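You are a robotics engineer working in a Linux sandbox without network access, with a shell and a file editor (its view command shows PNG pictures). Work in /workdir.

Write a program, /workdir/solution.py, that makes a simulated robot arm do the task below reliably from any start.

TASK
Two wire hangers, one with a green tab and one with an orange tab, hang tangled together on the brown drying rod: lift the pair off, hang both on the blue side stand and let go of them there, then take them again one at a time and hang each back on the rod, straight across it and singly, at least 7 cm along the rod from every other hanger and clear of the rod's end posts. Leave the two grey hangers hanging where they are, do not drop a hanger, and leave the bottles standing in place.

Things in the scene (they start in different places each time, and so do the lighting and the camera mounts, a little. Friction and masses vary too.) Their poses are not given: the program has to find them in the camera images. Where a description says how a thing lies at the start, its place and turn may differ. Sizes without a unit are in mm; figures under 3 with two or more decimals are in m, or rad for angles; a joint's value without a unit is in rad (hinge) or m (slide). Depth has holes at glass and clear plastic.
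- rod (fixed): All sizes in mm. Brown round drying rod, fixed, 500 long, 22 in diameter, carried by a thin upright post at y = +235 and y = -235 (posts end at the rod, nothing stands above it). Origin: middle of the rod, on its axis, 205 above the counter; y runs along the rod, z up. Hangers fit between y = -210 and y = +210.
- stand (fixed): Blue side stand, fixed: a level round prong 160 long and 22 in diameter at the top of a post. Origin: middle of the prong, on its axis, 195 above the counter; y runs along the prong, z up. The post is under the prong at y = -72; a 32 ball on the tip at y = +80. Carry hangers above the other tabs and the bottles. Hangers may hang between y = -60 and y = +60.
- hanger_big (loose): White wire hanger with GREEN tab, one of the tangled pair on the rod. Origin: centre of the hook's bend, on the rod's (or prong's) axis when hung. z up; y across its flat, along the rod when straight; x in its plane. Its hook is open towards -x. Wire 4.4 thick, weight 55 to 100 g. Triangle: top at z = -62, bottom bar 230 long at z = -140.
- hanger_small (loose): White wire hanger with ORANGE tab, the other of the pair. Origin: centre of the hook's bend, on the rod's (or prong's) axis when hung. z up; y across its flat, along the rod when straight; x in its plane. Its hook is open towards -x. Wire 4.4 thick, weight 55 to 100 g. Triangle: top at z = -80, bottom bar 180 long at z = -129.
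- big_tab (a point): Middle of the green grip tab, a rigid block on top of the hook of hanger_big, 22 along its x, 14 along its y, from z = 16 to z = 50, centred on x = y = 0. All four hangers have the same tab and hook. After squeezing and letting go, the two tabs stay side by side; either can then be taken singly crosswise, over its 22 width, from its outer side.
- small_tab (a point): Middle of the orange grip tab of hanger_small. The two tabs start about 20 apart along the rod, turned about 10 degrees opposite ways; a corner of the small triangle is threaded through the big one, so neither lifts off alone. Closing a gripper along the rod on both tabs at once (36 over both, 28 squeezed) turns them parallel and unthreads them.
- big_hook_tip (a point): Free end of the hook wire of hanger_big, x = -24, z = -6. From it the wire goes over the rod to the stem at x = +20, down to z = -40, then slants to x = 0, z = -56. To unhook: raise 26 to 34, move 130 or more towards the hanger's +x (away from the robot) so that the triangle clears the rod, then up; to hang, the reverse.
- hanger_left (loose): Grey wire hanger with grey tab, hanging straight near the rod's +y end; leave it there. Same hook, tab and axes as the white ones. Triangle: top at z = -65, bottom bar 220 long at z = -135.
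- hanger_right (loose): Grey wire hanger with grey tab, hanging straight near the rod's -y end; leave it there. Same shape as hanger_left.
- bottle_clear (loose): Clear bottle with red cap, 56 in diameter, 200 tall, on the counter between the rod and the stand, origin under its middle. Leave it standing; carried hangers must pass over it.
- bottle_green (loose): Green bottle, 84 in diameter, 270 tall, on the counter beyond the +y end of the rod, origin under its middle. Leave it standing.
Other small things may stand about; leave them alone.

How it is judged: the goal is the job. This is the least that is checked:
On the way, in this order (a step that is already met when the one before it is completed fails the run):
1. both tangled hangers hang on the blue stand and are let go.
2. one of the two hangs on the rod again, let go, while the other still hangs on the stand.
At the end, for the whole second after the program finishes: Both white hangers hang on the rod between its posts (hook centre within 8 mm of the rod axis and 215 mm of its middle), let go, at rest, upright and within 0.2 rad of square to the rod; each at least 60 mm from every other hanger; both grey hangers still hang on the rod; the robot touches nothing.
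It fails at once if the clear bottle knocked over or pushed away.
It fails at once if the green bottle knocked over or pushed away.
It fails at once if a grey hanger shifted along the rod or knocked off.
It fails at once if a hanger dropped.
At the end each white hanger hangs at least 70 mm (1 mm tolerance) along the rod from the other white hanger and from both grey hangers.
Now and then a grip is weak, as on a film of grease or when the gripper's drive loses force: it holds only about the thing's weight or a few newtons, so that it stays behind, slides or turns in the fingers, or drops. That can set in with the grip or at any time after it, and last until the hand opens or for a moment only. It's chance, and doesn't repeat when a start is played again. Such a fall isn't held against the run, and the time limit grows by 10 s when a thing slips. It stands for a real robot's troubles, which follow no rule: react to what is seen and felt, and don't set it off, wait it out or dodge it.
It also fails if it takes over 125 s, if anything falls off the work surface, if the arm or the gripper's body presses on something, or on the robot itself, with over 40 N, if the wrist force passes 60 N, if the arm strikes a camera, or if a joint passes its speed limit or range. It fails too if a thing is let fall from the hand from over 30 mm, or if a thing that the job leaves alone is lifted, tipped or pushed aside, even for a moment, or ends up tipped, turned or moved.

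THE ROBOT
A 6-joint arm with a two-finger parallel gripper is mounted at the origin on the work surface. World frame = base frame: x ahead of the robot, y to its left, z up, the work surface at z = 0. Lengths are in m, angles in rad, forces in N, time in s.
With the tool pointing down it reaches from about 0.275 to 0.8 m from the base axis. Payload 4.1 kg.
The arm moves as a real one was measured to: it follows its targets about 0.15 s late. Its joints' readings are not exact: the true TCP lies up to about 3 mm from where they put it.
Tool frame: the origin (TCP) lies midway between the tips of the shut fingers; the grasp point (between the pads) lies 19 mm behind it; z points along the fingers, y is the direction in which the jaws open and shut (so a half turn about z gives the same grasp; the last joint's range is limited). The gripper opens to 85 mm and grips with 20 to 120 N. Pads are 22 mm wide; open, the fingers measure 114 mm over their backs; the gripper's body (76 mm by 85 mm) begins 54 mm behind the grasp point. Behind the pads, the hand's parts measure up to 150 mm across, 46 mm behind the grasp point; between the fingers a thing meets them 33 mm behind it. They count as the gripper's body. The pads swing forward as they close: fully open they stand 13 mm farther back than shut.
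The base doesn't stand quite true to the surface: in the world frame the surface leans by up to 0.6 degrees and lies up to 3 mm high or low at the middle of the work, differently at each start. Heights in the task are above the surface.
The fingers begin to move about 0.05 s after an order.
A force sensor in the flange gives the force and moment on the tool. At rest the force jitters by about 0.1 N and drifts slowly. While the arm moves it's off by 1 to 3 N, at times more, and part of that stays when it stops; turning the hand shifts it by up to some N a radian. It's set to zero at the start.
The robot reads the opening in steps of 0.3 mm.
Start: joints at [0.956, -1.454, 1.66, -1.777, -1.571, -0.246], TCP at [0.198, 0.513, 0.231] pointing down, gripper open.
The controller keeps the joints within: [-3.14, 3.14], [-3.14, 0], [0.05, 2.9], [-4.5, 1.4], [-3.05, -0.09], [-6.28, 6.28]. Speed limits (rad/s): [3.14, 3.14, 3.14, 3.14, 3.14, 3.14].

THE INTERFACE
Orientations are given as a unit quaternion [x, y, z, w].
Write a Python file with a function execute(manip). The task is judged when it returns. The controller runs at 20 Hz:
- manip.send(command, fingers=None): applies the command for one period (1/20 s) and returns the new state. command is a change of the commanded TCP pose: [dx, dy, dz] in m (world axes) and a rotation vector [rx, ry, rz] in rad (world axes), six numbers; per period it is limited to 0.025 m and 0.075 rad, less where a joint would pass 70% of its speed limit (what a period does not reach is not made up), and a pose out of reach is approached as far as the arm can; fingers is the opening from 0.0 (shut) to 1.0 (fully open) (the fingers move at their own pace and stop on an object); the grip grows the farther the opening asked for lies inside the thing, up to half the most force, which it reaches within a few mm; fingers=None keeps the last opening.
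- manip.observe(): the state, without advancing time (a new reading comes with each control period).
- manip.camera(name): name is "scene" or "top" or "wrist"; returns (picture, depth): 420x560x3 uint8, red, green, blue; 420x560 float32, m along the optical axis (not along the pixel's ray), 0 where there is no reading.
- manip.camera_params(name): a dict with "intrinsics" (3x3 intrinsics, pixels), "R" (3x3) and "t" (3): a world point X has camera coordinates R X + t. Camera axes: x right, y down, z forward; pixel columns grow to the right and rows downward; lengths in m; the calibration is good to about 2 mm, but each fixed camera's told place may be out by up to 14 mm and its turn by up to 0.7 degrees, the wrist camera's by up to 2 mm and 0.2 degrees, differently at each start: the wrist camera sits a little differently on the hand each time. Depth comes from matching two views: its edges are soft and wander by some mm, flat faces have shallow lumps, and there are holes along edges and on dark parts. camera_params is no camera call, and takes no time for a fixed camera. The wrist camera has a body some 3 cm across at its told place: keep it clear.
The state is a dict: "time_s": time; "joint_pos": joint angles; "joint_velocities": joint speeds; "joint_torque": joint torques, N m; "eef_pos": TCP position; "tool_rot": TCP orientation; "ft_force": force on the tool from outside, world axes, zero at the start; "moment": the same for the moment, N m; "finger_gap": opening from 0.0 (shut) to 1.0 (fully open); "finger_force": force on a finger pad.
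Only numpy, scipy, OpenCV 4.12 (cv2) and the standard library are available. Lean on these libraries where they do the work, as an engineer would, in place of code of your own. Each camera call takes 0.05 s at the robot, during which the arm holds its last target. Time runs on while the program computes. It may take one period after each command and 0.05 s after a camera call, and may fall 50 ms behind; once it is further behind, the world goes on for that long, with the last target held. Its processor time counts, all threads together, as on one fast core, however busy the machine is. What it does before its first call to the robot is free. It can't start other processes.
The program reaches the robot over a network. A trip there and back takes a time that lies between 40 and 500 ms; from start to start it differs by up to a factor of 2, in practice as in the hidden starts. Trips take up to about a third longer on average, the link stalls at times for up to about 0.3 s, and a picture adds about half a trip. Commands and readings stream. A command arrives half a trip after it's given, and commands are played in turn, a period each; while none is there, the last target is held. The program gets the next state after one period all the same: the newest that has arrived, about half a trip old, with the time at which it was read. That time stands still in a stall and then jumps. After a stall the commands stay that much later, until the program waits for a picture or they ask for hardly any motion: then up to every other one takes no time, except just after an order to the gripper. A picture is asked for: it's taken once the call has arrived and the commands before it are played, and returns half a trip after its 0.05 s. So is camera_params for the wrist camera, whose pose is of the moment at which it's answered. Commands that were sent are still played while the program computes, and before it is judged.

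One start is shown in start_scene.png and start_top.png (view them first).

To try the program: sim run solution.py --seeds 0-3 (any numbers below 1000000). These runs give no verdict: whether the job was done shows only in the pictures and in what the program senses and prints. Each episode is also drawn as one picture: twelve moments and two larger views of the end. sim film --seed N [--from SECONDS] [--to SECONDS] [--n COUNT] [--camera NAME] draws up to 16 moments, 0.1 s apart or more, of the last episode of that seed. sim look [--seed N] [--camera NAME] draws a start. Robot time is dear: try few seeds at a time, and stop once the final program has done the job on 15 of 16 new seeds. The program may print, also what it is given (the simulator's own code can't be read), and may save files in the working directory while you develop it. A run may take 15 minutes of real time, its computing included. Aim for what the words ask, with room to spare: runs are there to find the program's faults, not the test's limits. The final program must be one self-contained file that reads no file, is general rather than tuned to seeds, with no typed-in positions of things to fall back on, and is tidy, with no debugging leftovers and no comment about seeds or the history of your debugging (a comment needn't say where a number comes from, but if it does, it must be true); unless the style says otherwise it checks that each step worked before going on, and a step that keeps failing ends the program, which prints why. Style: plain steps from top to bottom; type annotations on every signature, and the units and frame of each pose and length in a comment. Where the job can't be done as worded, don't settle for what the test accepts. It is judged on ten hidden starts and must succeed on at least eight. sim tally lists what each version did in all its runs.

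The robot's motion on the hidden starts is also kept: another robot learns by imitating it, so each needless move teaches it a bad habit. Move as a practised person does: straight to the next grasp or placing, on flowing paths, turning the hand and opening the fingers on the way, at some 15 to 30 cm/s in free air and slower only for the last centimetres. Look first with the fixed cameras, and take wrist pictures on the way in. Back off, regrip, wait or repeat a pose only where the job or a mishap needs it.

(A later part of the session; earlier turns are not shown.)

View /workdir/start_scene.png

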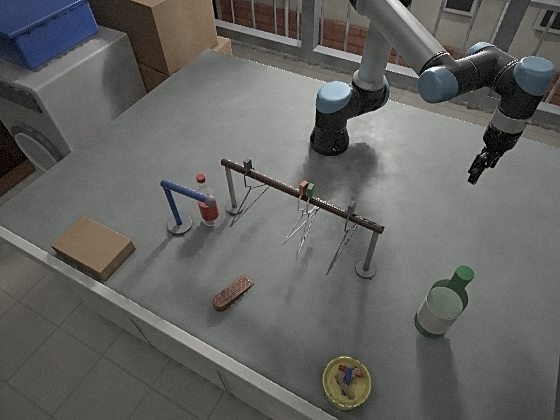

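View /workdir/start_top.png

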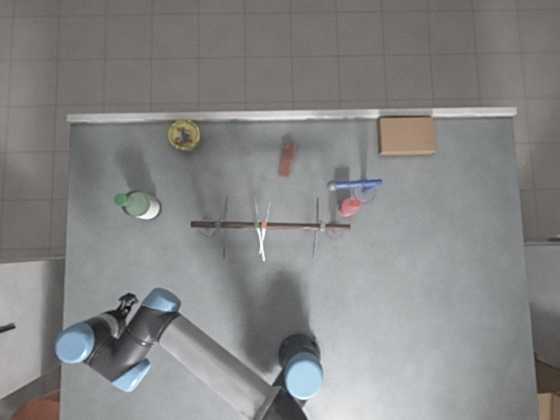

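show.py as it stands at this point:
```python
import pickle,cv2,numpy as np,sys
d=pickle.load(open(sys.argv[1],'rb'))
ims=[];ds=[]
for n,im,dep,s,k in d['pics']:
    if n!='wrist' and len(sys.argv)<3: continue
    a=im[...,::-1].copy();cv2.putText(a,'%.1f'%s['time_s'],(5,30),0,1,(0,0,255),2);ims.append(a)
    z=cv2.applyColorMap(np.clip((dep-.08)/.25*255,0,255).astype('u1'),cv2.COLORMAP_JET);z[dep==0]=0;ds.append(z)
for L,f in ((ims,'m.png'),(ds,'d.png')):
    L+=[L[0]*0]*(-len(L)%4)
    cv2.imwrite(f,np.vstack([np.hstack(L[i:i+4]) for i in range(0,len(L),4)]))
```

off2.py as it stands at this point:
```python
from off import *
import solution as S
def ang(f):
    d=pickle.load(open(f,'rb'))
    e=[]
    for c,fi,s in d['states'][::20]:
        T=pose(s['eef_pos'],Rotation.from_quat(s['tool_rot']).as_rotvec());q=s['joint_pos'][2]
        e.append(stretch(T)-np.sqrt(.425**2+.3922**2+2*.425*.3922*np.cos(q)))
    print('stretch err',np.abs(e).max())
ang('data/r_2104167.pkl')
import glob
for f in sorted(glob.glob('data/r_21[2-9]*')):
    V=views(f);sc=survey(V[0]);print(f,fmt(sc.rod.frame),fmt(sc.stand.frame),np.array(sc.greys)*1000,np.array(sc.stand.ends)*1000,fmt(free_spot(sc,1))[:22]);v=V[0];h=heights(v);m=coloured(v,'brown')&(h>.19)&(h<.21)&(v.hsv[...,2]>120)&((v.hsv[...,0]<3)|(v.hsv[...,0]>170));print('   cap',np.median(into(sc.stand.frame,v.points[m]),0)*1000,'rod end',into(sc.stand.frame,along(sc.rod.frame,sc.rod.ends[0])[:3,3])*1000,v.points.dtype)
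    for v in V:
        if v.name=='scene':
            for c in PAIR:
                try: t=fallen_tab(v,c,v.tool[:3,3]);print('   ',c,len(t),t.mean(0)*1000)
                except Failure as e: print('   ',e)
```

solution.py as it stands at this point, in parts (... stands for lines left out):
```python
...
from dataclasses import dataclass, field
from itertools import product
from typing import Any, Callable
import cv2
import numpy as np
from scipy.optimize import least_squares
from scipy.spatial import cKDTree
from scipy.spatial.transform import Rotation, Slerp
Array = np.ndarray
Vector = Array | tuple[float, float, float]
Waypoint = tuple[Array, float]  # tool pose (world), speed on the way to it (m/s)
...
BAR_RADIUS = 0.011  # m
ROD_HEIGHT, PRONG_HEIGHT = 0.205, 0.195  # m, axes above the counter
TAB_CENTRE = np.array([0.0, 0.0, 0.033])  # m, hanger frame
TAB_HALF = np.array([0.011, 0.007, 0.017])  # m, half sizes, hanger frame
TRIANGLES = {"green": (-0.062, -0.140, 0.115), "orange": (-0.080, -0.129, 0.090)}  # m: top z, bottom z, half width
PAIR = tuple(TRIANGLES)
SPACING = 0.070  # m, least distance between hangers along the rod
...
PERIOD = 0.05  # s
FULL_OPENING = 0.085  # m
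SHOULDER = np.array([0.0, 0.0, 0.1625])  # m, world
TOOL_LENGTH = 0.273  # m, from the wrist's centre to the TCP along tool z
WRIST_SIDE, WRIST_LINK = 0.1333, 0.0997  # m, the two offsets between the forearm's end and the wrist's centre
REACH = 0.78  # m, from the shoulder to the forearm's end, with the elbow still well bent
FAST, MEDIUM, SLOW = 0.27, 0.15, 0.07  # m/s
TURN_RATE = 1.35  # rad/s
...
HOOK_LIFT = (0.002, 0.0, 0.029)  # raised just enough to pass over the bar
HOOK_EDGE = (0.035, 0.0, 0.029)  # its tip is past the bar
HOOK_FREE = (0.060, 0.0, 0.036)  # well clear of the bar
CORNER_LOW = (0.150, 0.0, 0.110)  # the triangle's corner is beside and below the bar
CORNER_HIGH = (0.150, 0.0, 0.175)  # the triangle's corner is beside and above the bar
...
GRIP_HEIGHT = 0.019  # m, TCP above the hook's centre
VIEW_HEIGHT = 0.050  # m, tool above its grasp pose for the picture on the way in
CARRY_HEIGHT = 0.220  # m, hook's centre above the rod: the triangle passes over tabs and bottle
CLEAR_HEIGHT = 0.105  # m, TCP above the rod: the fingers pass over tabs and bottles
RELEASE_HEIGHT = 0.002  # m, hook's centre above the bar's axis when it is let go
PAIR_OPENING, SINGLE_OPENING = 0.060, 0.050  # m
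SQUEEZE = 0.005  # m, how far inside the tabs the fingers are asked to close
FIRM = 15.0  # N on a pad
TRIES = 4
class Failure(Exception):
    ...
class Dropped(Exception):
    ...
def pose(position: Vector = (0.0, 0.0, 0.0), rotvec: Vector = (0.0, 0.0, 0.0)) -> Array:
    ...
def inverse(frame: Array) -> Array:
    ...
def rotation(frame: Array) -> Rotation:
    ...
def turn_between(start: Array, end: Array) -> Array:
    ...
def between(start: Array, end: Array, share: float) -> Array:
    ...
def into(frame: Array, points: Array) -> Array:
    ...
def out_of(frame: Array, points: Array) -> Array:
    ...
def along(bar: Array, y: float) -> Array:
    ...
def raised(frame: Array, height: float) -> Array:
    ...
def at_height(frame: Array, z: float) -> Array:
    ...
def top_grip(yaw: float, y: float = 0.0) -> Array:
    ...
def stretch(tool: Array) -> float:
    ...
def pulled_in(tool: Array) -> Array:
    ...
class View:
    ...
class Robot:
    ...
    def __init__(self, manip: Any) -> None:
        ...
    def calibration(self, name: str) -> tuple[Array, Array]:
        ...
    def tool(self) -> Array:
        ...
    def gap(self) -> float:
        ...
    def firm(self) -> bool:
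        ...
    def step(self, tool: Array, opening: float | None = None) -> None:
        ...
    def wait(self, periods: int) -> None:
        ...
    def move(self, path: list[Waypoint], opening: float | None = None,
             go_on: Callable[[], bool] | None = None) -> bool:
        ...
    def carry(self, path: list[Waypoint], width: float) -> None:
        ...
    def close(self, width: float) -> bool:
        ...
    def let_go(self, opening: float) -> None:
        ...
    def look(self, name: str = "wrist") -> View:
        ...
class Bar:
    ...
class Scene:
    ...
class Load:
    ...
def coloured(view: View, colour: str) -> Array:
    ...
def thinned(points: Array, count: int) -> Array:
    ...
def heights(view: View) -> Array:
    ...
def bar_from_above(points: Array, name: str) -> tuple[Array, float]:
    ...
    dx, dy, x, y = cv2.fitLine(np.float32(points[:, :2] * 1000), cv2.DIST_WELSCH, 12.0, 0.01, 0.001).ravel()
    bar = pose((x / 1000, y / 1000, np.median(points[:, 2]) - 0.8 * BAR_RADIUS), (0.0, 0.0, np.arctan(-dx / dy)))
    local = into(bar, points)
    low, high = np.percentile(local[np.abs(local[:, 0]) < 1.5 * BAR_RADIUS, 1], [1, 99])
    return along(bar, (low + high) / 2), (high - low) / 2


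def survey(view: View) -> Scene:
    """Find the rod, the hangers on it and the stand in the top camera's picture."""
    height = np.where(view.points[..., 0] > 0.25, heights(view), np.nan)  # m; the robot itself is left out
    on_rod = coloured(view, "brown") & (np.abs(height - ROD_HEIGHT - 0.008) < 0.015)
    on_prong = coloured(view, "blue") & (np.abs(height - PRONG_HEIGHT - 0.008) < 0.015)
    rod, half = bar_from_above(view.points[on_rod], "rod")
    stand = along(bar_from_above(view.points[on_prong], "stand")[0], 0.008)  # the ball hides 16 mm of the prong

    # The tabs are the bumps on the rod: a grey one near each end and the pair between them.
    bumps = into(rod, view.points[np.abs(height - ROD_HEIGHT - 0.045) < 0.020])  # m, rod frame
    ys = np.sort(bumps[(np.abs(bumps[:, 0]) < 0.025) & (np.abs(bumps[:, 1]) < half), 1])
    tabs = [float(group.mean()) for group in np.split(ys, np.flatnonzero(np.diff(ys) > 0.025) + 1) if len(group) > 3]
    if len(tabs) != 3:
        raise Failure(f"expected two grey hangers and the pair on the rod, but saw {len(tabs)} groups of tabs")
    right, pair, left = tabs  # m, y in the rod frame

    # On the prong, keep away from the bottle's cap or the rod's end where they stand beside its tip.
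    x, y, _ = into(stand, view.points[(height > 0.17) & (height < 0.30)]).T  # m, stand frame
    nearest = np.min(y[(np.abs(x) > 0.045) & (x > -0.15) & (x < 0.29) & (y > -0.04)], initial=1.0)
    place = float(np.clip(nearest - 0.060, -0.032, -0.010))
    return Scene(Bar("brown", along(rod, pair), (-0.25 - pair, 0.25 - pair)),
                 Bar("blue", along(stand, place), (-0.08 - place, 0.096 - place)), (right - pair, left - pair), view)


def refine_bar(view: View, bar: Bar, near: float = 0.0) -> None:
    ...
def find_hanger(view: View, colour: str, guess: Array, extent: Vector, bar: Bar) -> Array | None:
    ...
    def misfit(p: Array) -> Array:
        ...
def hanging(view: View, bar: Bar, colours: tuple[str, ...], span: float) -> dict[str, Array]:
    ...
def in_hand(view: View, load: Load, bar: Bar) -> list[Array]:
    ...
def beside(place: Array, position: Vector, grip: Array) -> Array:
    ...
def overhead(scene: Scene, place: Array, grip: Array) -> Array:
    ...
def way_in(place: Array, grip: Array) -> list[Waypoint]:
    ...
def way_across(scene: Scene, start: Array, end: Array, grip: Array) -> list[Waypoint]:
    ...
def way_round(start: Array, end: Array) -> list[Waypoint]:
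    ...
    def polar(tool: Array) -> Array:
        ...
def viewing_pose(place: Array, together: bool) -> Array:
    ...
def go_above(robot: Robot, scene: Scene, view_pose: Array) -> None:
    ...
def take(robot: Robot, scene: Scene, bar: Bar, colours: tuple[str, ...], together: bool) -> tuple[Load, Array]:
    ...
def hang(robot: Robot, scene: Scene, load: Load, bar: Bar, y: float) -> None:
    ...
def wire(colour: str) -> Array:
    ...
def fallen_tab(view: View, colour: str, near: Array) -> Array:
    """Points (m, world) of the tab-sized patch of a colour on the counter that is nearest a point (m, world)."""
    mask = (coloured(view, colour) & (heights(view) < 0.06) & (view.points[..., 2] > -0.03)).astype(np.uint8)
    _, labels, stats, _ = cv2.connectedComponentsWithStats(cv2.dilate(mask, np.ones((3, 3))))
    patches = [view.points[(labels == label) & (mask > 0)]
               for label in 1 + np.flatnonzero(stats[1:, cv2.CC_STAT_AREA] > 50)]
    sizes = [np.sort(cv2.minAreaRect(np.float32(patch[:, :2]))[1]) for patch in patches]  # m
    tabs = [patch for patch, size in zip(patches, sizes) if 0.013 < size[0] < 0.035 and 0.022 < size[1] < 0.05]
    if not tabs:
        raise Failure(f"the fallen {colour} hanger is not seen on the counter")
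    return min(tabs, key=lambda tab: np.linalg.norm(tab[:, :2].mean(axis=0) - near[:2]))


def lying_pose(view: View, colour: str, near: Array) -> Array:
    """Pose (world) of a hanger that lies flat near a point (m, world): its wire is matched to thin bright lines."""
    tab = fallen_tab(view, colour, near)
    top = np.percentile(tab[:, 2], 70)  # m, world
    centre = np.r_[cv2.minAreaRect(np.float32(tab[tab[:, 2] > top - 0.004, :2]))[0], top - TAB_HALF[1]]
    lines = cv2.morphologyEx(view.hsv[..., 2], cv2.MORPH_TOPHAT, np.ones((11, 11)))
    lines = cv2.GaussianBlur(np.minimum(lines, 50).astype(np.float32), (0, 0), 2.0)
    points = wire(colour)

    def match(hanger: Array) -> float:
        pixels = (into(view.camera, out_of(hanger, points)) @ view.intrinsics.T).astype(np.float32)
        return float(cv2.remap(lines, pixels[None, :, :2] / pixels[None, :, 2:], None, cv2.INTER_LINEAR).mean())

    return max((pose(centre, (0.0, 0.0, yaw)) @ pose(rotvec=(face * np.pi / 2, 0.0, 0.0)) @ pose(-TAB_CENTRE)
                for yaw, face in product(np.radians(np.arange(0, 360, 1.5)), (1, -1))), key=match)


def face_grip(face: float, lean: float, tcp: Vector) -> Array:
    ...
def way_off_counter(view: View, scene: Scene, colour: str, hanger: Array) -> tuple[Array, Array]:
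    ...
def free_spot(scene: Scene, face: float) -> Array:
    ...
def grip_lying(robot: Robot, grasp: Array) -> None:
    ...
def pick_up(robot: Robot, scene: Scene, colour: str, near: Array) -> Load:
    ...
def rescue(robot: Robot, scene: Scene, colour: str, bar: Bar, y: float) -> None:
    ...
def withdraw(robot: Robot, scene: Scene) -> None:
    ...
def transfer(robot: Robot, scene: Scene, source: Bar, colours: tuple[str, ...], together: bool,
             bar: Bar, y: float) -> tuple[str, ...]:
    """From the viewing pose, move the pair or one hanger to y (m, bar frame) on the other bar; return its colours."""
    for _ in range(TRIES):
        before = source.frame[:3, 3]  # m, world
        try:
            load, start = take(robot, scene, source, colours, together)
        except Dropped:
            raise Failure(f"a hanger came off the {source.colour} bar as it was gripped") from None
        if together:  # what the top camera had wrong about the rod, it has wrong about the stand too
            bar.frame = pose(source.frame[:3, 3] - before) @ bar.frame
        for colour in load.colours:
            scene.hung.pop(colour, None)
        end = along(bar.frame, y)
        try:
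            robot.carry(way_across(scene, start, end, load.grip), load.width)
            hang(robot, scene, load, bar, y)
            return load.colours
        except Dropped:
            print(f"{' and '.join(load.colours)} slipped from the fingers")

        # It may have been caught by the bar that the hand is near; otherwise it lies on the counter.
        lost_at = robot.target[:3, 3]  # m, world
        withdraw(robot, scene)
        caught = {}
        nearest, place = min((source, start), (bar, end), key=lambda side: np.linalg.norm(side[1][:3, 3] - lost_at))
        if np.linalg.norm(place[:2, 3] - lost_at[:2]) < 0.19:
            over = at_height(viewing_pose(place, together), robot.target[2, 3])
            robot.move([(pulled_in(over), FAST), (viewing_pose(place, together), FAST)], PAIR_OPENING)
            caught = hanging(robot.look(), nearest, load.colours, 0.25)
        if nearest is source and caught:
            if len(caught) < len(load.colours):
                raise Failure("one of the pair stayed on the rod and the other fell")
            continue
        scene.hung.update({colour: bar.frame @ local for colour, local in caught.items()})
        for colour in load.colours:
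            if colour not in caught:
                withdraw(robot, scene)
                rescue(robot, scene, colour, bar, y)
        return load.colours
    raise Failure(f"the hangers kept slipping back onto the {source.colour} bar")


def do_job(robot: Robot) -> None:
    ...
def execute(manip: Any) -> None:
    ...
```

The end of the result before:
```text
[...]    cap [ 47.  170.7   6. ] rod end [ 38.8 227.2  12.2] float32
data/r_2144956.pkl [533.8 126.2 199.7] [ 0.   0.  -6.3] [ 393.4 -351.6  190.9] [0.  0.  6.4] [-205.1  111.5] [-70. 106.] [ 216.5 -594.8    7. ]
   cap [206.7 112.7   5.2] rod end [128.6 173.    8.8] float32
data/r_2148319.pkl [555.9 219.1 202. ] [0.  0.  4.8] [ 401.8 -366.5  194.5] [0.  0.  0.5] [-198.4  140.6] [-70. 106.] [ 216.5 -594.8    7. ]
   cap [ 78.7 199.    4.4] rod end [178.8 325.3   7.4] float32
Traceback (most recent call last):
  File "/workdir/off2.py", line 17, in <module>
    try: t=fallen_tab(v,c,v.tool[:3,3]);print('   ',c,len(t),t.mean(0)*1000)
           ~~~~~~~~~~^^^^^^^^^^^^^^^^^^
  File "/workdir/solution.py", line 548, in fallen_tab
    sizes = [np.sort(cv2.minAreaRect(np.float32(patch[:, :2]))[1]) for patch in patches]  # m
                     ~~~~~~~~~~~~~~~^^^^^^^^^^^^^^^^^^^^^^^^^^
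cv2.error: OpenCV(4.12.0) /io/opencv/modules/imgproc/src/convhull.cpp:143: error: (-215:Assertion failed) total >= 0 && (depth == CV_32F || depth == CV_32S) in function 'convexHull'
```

```bash
cd /workdir; python3 show.py data/r_2129037.pkl all
```

View /workdir/m.png

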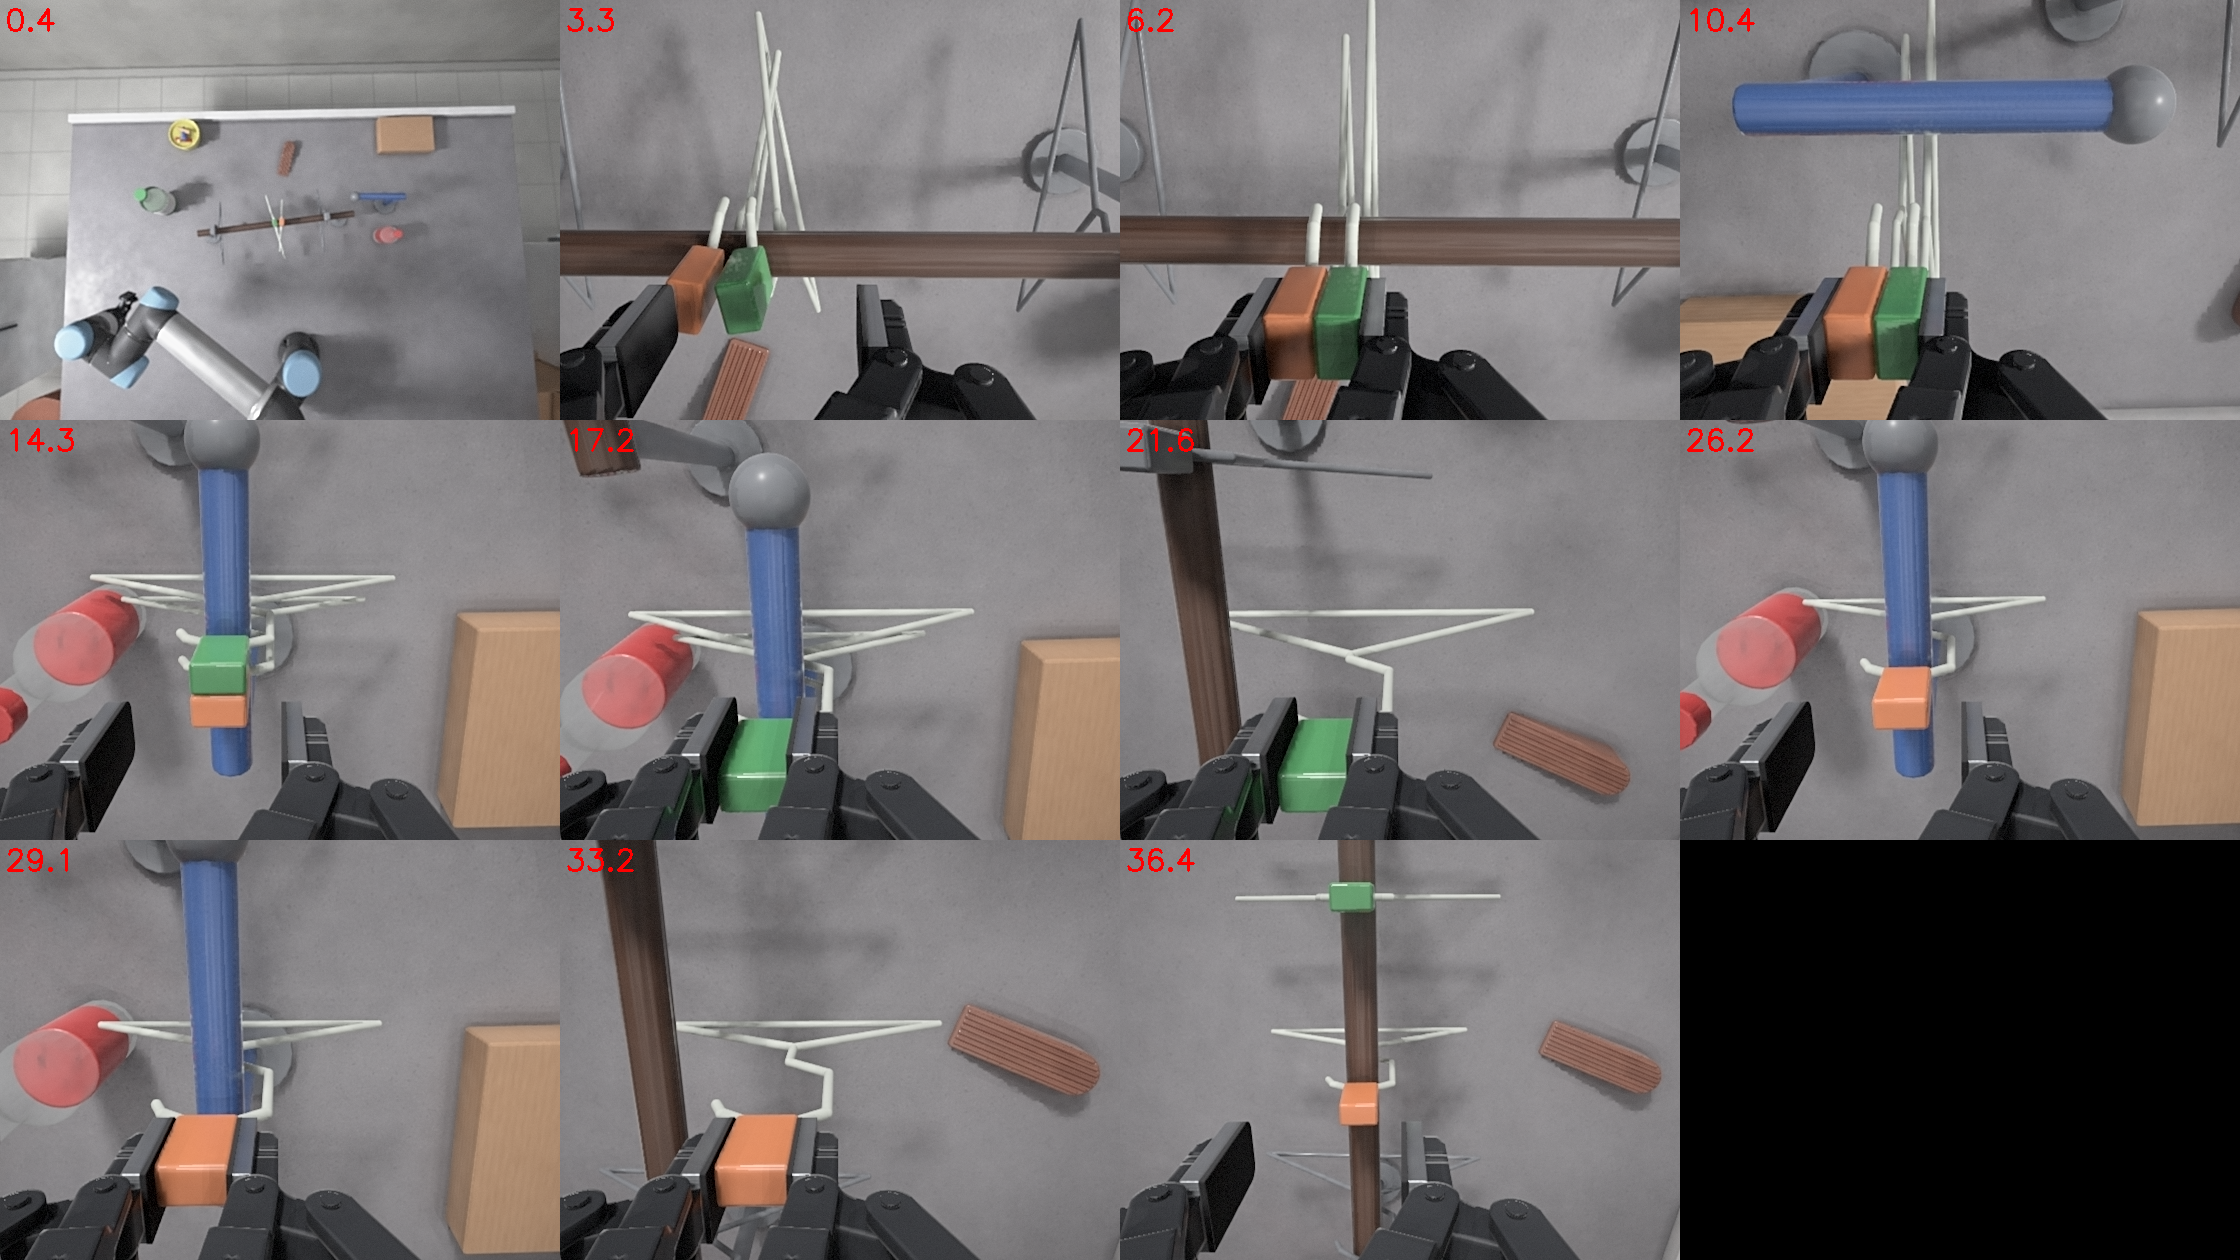

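```bash
cd /workdir; python3 - <<'E'
s=open('solution.py').read()
def rep(a,b):
    global s
    assert s.count(a)==1,a
    s=s.replace(a,b)
rep("cv2.minAreaRect(np.float32(patch[:, :2]))","cv2.minAreaRect(patch[:, :2].copy())")
rep("cv2.minAreaRect(np.float32(tab[tab[:, 2] > top - 0.004, :2]))","cv2.minAreaRect(tab[tab[:, 2] > top - 0.004, :2].copy())")
a=s.index("    # On the prong, keep away");b=s.index('    return Scene(Bar(')
s=s[:a]+'''    # The bottle, the rod's end and the grey hanger there may all stand close to the prong.
    grey = out_of(rod, np.linspace((-0.11, right, 0.0), (0.11, right, 0.0), 12))  # m, world
    place = roomy_place(into(stand, np.vstack([view.points[(height > 0.17) & (height < 0.30)], grey])))
'''+s[b:]
rep('''def survey(view: View)''','''def roomy_place(tall: Array) -> float:
    """The y (m) on the prong with most room for the hangers, given points on tall things (both in the stand's frame)."""
    x, y, _ = tall[(np.abs(tall[:, 0]) > 0.03) | (np.abs(tall[:, 1]) > 0.11)].T  # without the stand itself
    places = np.arange(-0.035, 0.036, 0.005)
    # On their way in and out the hangers sweep x = -0.115 to 0.265 and, about their place, y = -0.009 to 0.017.
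    dx = np.maximum(np.abs(x - 0.075) - 0.19, 0.0)
    dy = np.maximum(np.abs(y - places[:, None] - 0.004) - 0.013, 0.0)
    to_things = np.hypot(dx, dy).min(axis=1) - 0.015  # the bottle is wider than its cap
    to_post, to_ball = places + 0.054, 0.047 - places
    room = np.minimum.reduce([to_things, to_post, to_ball + 0.01])
    if room.max() < 0.005:
        raise Failure("there is no room for the hangers on the stand")
    return float(places[np.argmax(room)])


def survey(view: View)''')
rep('''        before = source.frame[:3, 3]  # m, world
''','''        before = source.frame[:3, 3]  # m, world
''')
rep('''        if together:  # what the top camera had wrong about the rod, it has wrong about the stand too
            bar.frame = pose(source.frame[:3, 3] - before) @ bar.frame
''','''        if together:  # what the top camera had wrong about the pair, it has wrong about the rest too
            source.frame, bar.frame = start, pose(start[:3, 3] - before) @ bar.frame
''')
open('solution.py','w').write(s)
E
OMP_NUM_THREADS=1 python3 off2.py
```

```text
stretch err 0.00032115949355882023
data/r_2129037.pkl [449.7  84.3 193.2] [0.  0.  6.2] [ 531.7 -228.8  177.6] [ 0.   0.  -2.4] [-155.6  201.1] [-95.  81.] [ 216.5 -594.8    7. ]
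   cap [-119.1  -69.4    5.7] rod end [-58.5  67.9  15.6] float32
data/r_2129324.pkl [474.9  75.2 198.3] [ 0.   0.  -6.3] [ 515.4 -355.5  187.1] [ 0.  0. -4.] [-155.7  166. ] [-80.  96.] [ 216.5 -594.8    7. ]
   cap [ 64.  179.4   2.3] rod end [-80.  187.9  11.2] float32
data/r_2129987.pkl [553.9 145.2 215.5] [ 0.   0.  -5.6] [ 515.1 -325.3  200.7] [0.  0.  3.8] [-169.   129.9] [-80.  96.] [ 216.5 -594.8    7. ]
   cap [134.2 157.4   7.7] rod end [ 25.6 198.8  14.9] float32
data/r_2129992.pkl [497.   51.1 206.2] [0.  0.  1.1] [ 446.7 -264.4  195.6] [0.  0.  9.1] [-160.   188.9] [-55. 121.] [ 216.5 -594.8    7. ]
   cap [-93.2 121.2   8.1] rod end [65.7 61.8 10.5] float32
data/r_2141244.pkl [550.1  91.8 200.6] [ 0.   0.  -3.4] [ 527.4 -273.7  186.1] [0.  0.  8.8] [-140.1  156.7] [-80.  96.] [ 216.5 -594.8    7. ]
   cap [-86.6 125.6   4.6] rod end [ 28.2 125.7  14.5] float32
data/r_2141425.pkl [473.5 289.  202. ] [ 0.   0.  -3.2] [ 506.1 -400.8  188. ] [0.  0.  0.1] [-201.8  133.6] [-80.  96.] [ 216.5 -594.8    7. ]
   cap [111.2 268.8  10.1] rod end [-47.8 404.8  14. ] float32
data/r_2141801.pkl [576.4  70.8 208.4] [0.  0.  3.5] [ 442.5 -281.7  198.4] [ 0.   0.  -2.2] [-174.1  176. ] [-55. 121.] [ 216.5 -594.8    7. ]
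   cap [73.  83.1  6.8] rod end [144.1 117.7  10. ] float32
data/r_2141904.pkl [559.1 116.8 208.9] [ 0.   0.  -1.5] [ 525.8 -387.3  203.3] [0.  0.  5.4] [-179.8  157.7] [-80.  96.] [ 216.5 -594.8    7. ]
   cap [  4.4 116.3   1.9] rod end [ 49.6 240.7   5.6] float32
data/r_2144652.pkl [563.7  87.1 201.9] [0.  0.  3.3] [ 508.1 -340.4  193.7] [0. 0. 5.] [-194.6  107.5] [-60. 116.] [ 216.5 -594.8    7. ]
   cap [63.4 82.4  4.1] rod end [ 84.2 127.    8.2] float32
data/r_2144713.pkl [459.1 135.5 203.5] [ 0.   0.  -5.1] [ 536.7 -324.6  183. ] [0.  0.  9.6] [-142.5  217.6] [-80.  96.] [ 216.5 -594.8    7. ]
   cap [-78.6 218.8   9.2] rod end [-62.2 228.8  20.5] float32
data/r_2144940.pkl [551.1 214.6 199.6] [ 0.   0.  -4.8] [ 486.3 -289.7  187.4] [ 0.   0.  -0.5] [-120.   184.4] [-80.  96.] [ 216.5 -594.8    7. ]
   cap [ 47.  160.7   6. ] rod end [ 38.8 217.2  12.2] float32
data/r_2144956.pkl [533.8 126.2 199.7] [ 0.   0.  -6.3] [ 392.3 -341.7  190.9] [0.  0.  6.4] [-205.1  111.5] [-80.  96.] [ 216.5 -594.8    7. ]
   cap [206.7 102.7   5.2] rod end [128.6 163.    8.8] float32
data/r_2148319.pkl [555.9 219.1 202. ] [0.  0.  4.8] [ 401.7 -356.5  194.5] [0.  0.  0.5] [-198.4  140.6] [-80.  96.] [ 216.5 -594.8    7. ]
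   cap [ 78.7 189.    4.4] rod end [178.8 315.3   7.4] float32
    green 57 [895.6 -79.6  42.6]
    orange 79 [902.2 -36.5  32.7]
data/r_2148381.pkl [565.6  40.7 210.9] [ 0.   0.  -6.5] [ 433.9 -386.4  195.2] [ 0.   0.  11.8] [-118.9  217.3] [-80.  96.] [ 216.5 -594.8    7. ]
   cap [ 67.9 190.7   9.2] rod end [148.  185.3  15.6] float32
    green 66 [ 746.7 -161.2   -7.4]
    orange 65 [ 649.1 -123.5   -8.3]
data/r_2149212.pkl [568.8 121.1 203.5] [ 0.   0.  -2.6] [ 467.2 -415.8  201.8] [ 0.   0.  10.9] [-130.9  219.3] [-80.  96.] [ 216.5 -594.8    7. ]
   cap [105.  189.9  -0.2] rod end [153.4 307.9   1.7] float32
    the fallen green hanger is not seen on the counter
    orange 62 [ 680.9 -198.2   -6.2]
data/r_2149335.pkl [609.2 263.3 209.2] [ 0.   0.  -3.6] [ 505.4 -297.3  194.7] [ 0.   0.  -1.2] [-187.4  107.3] [-80.  96.] [ 216.5 -594.8    7. ]
   cap [ 34.9 158.9   6.4] rod end [ 79.8 268.4  14.5] float32
    the fallen green hanger is not seen on the counter
    the fallen orange hanger is not seen on the counter
data/r_2150125.pkl [499.7 122.7 199.7] [ 0.   0.  -1.6] [ 430.9 -360.4  183.5] [  0.    0.  -11.4] [-141.5  200.6] [-80.  96.] [ 216.5 -594.8    7. ]
   cap [ 20.4 183.    7.5] rod end [ 19.6 210.4  16.2] float32
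    the fallen green hanger is not seen on the counter
    orange 34 [ 523.  -536.5   10. ]
data/r_2150539.pkl [513.7 225.6 195.9] [ 0.   0.  -5.7] [ 430.  -383.7  177.8] [  0.    0.  -10.3] [-195.3  167. ] [-80.  96.] [ 216.5 -594.8    7. ]
   cap [ 86.8 238.1   8.5] rod end [ -5.7 357.3  18.1] float32
    the fallen green hanger is not seen on the counter
    orange 25 [761.8 392.4  53. ]
```

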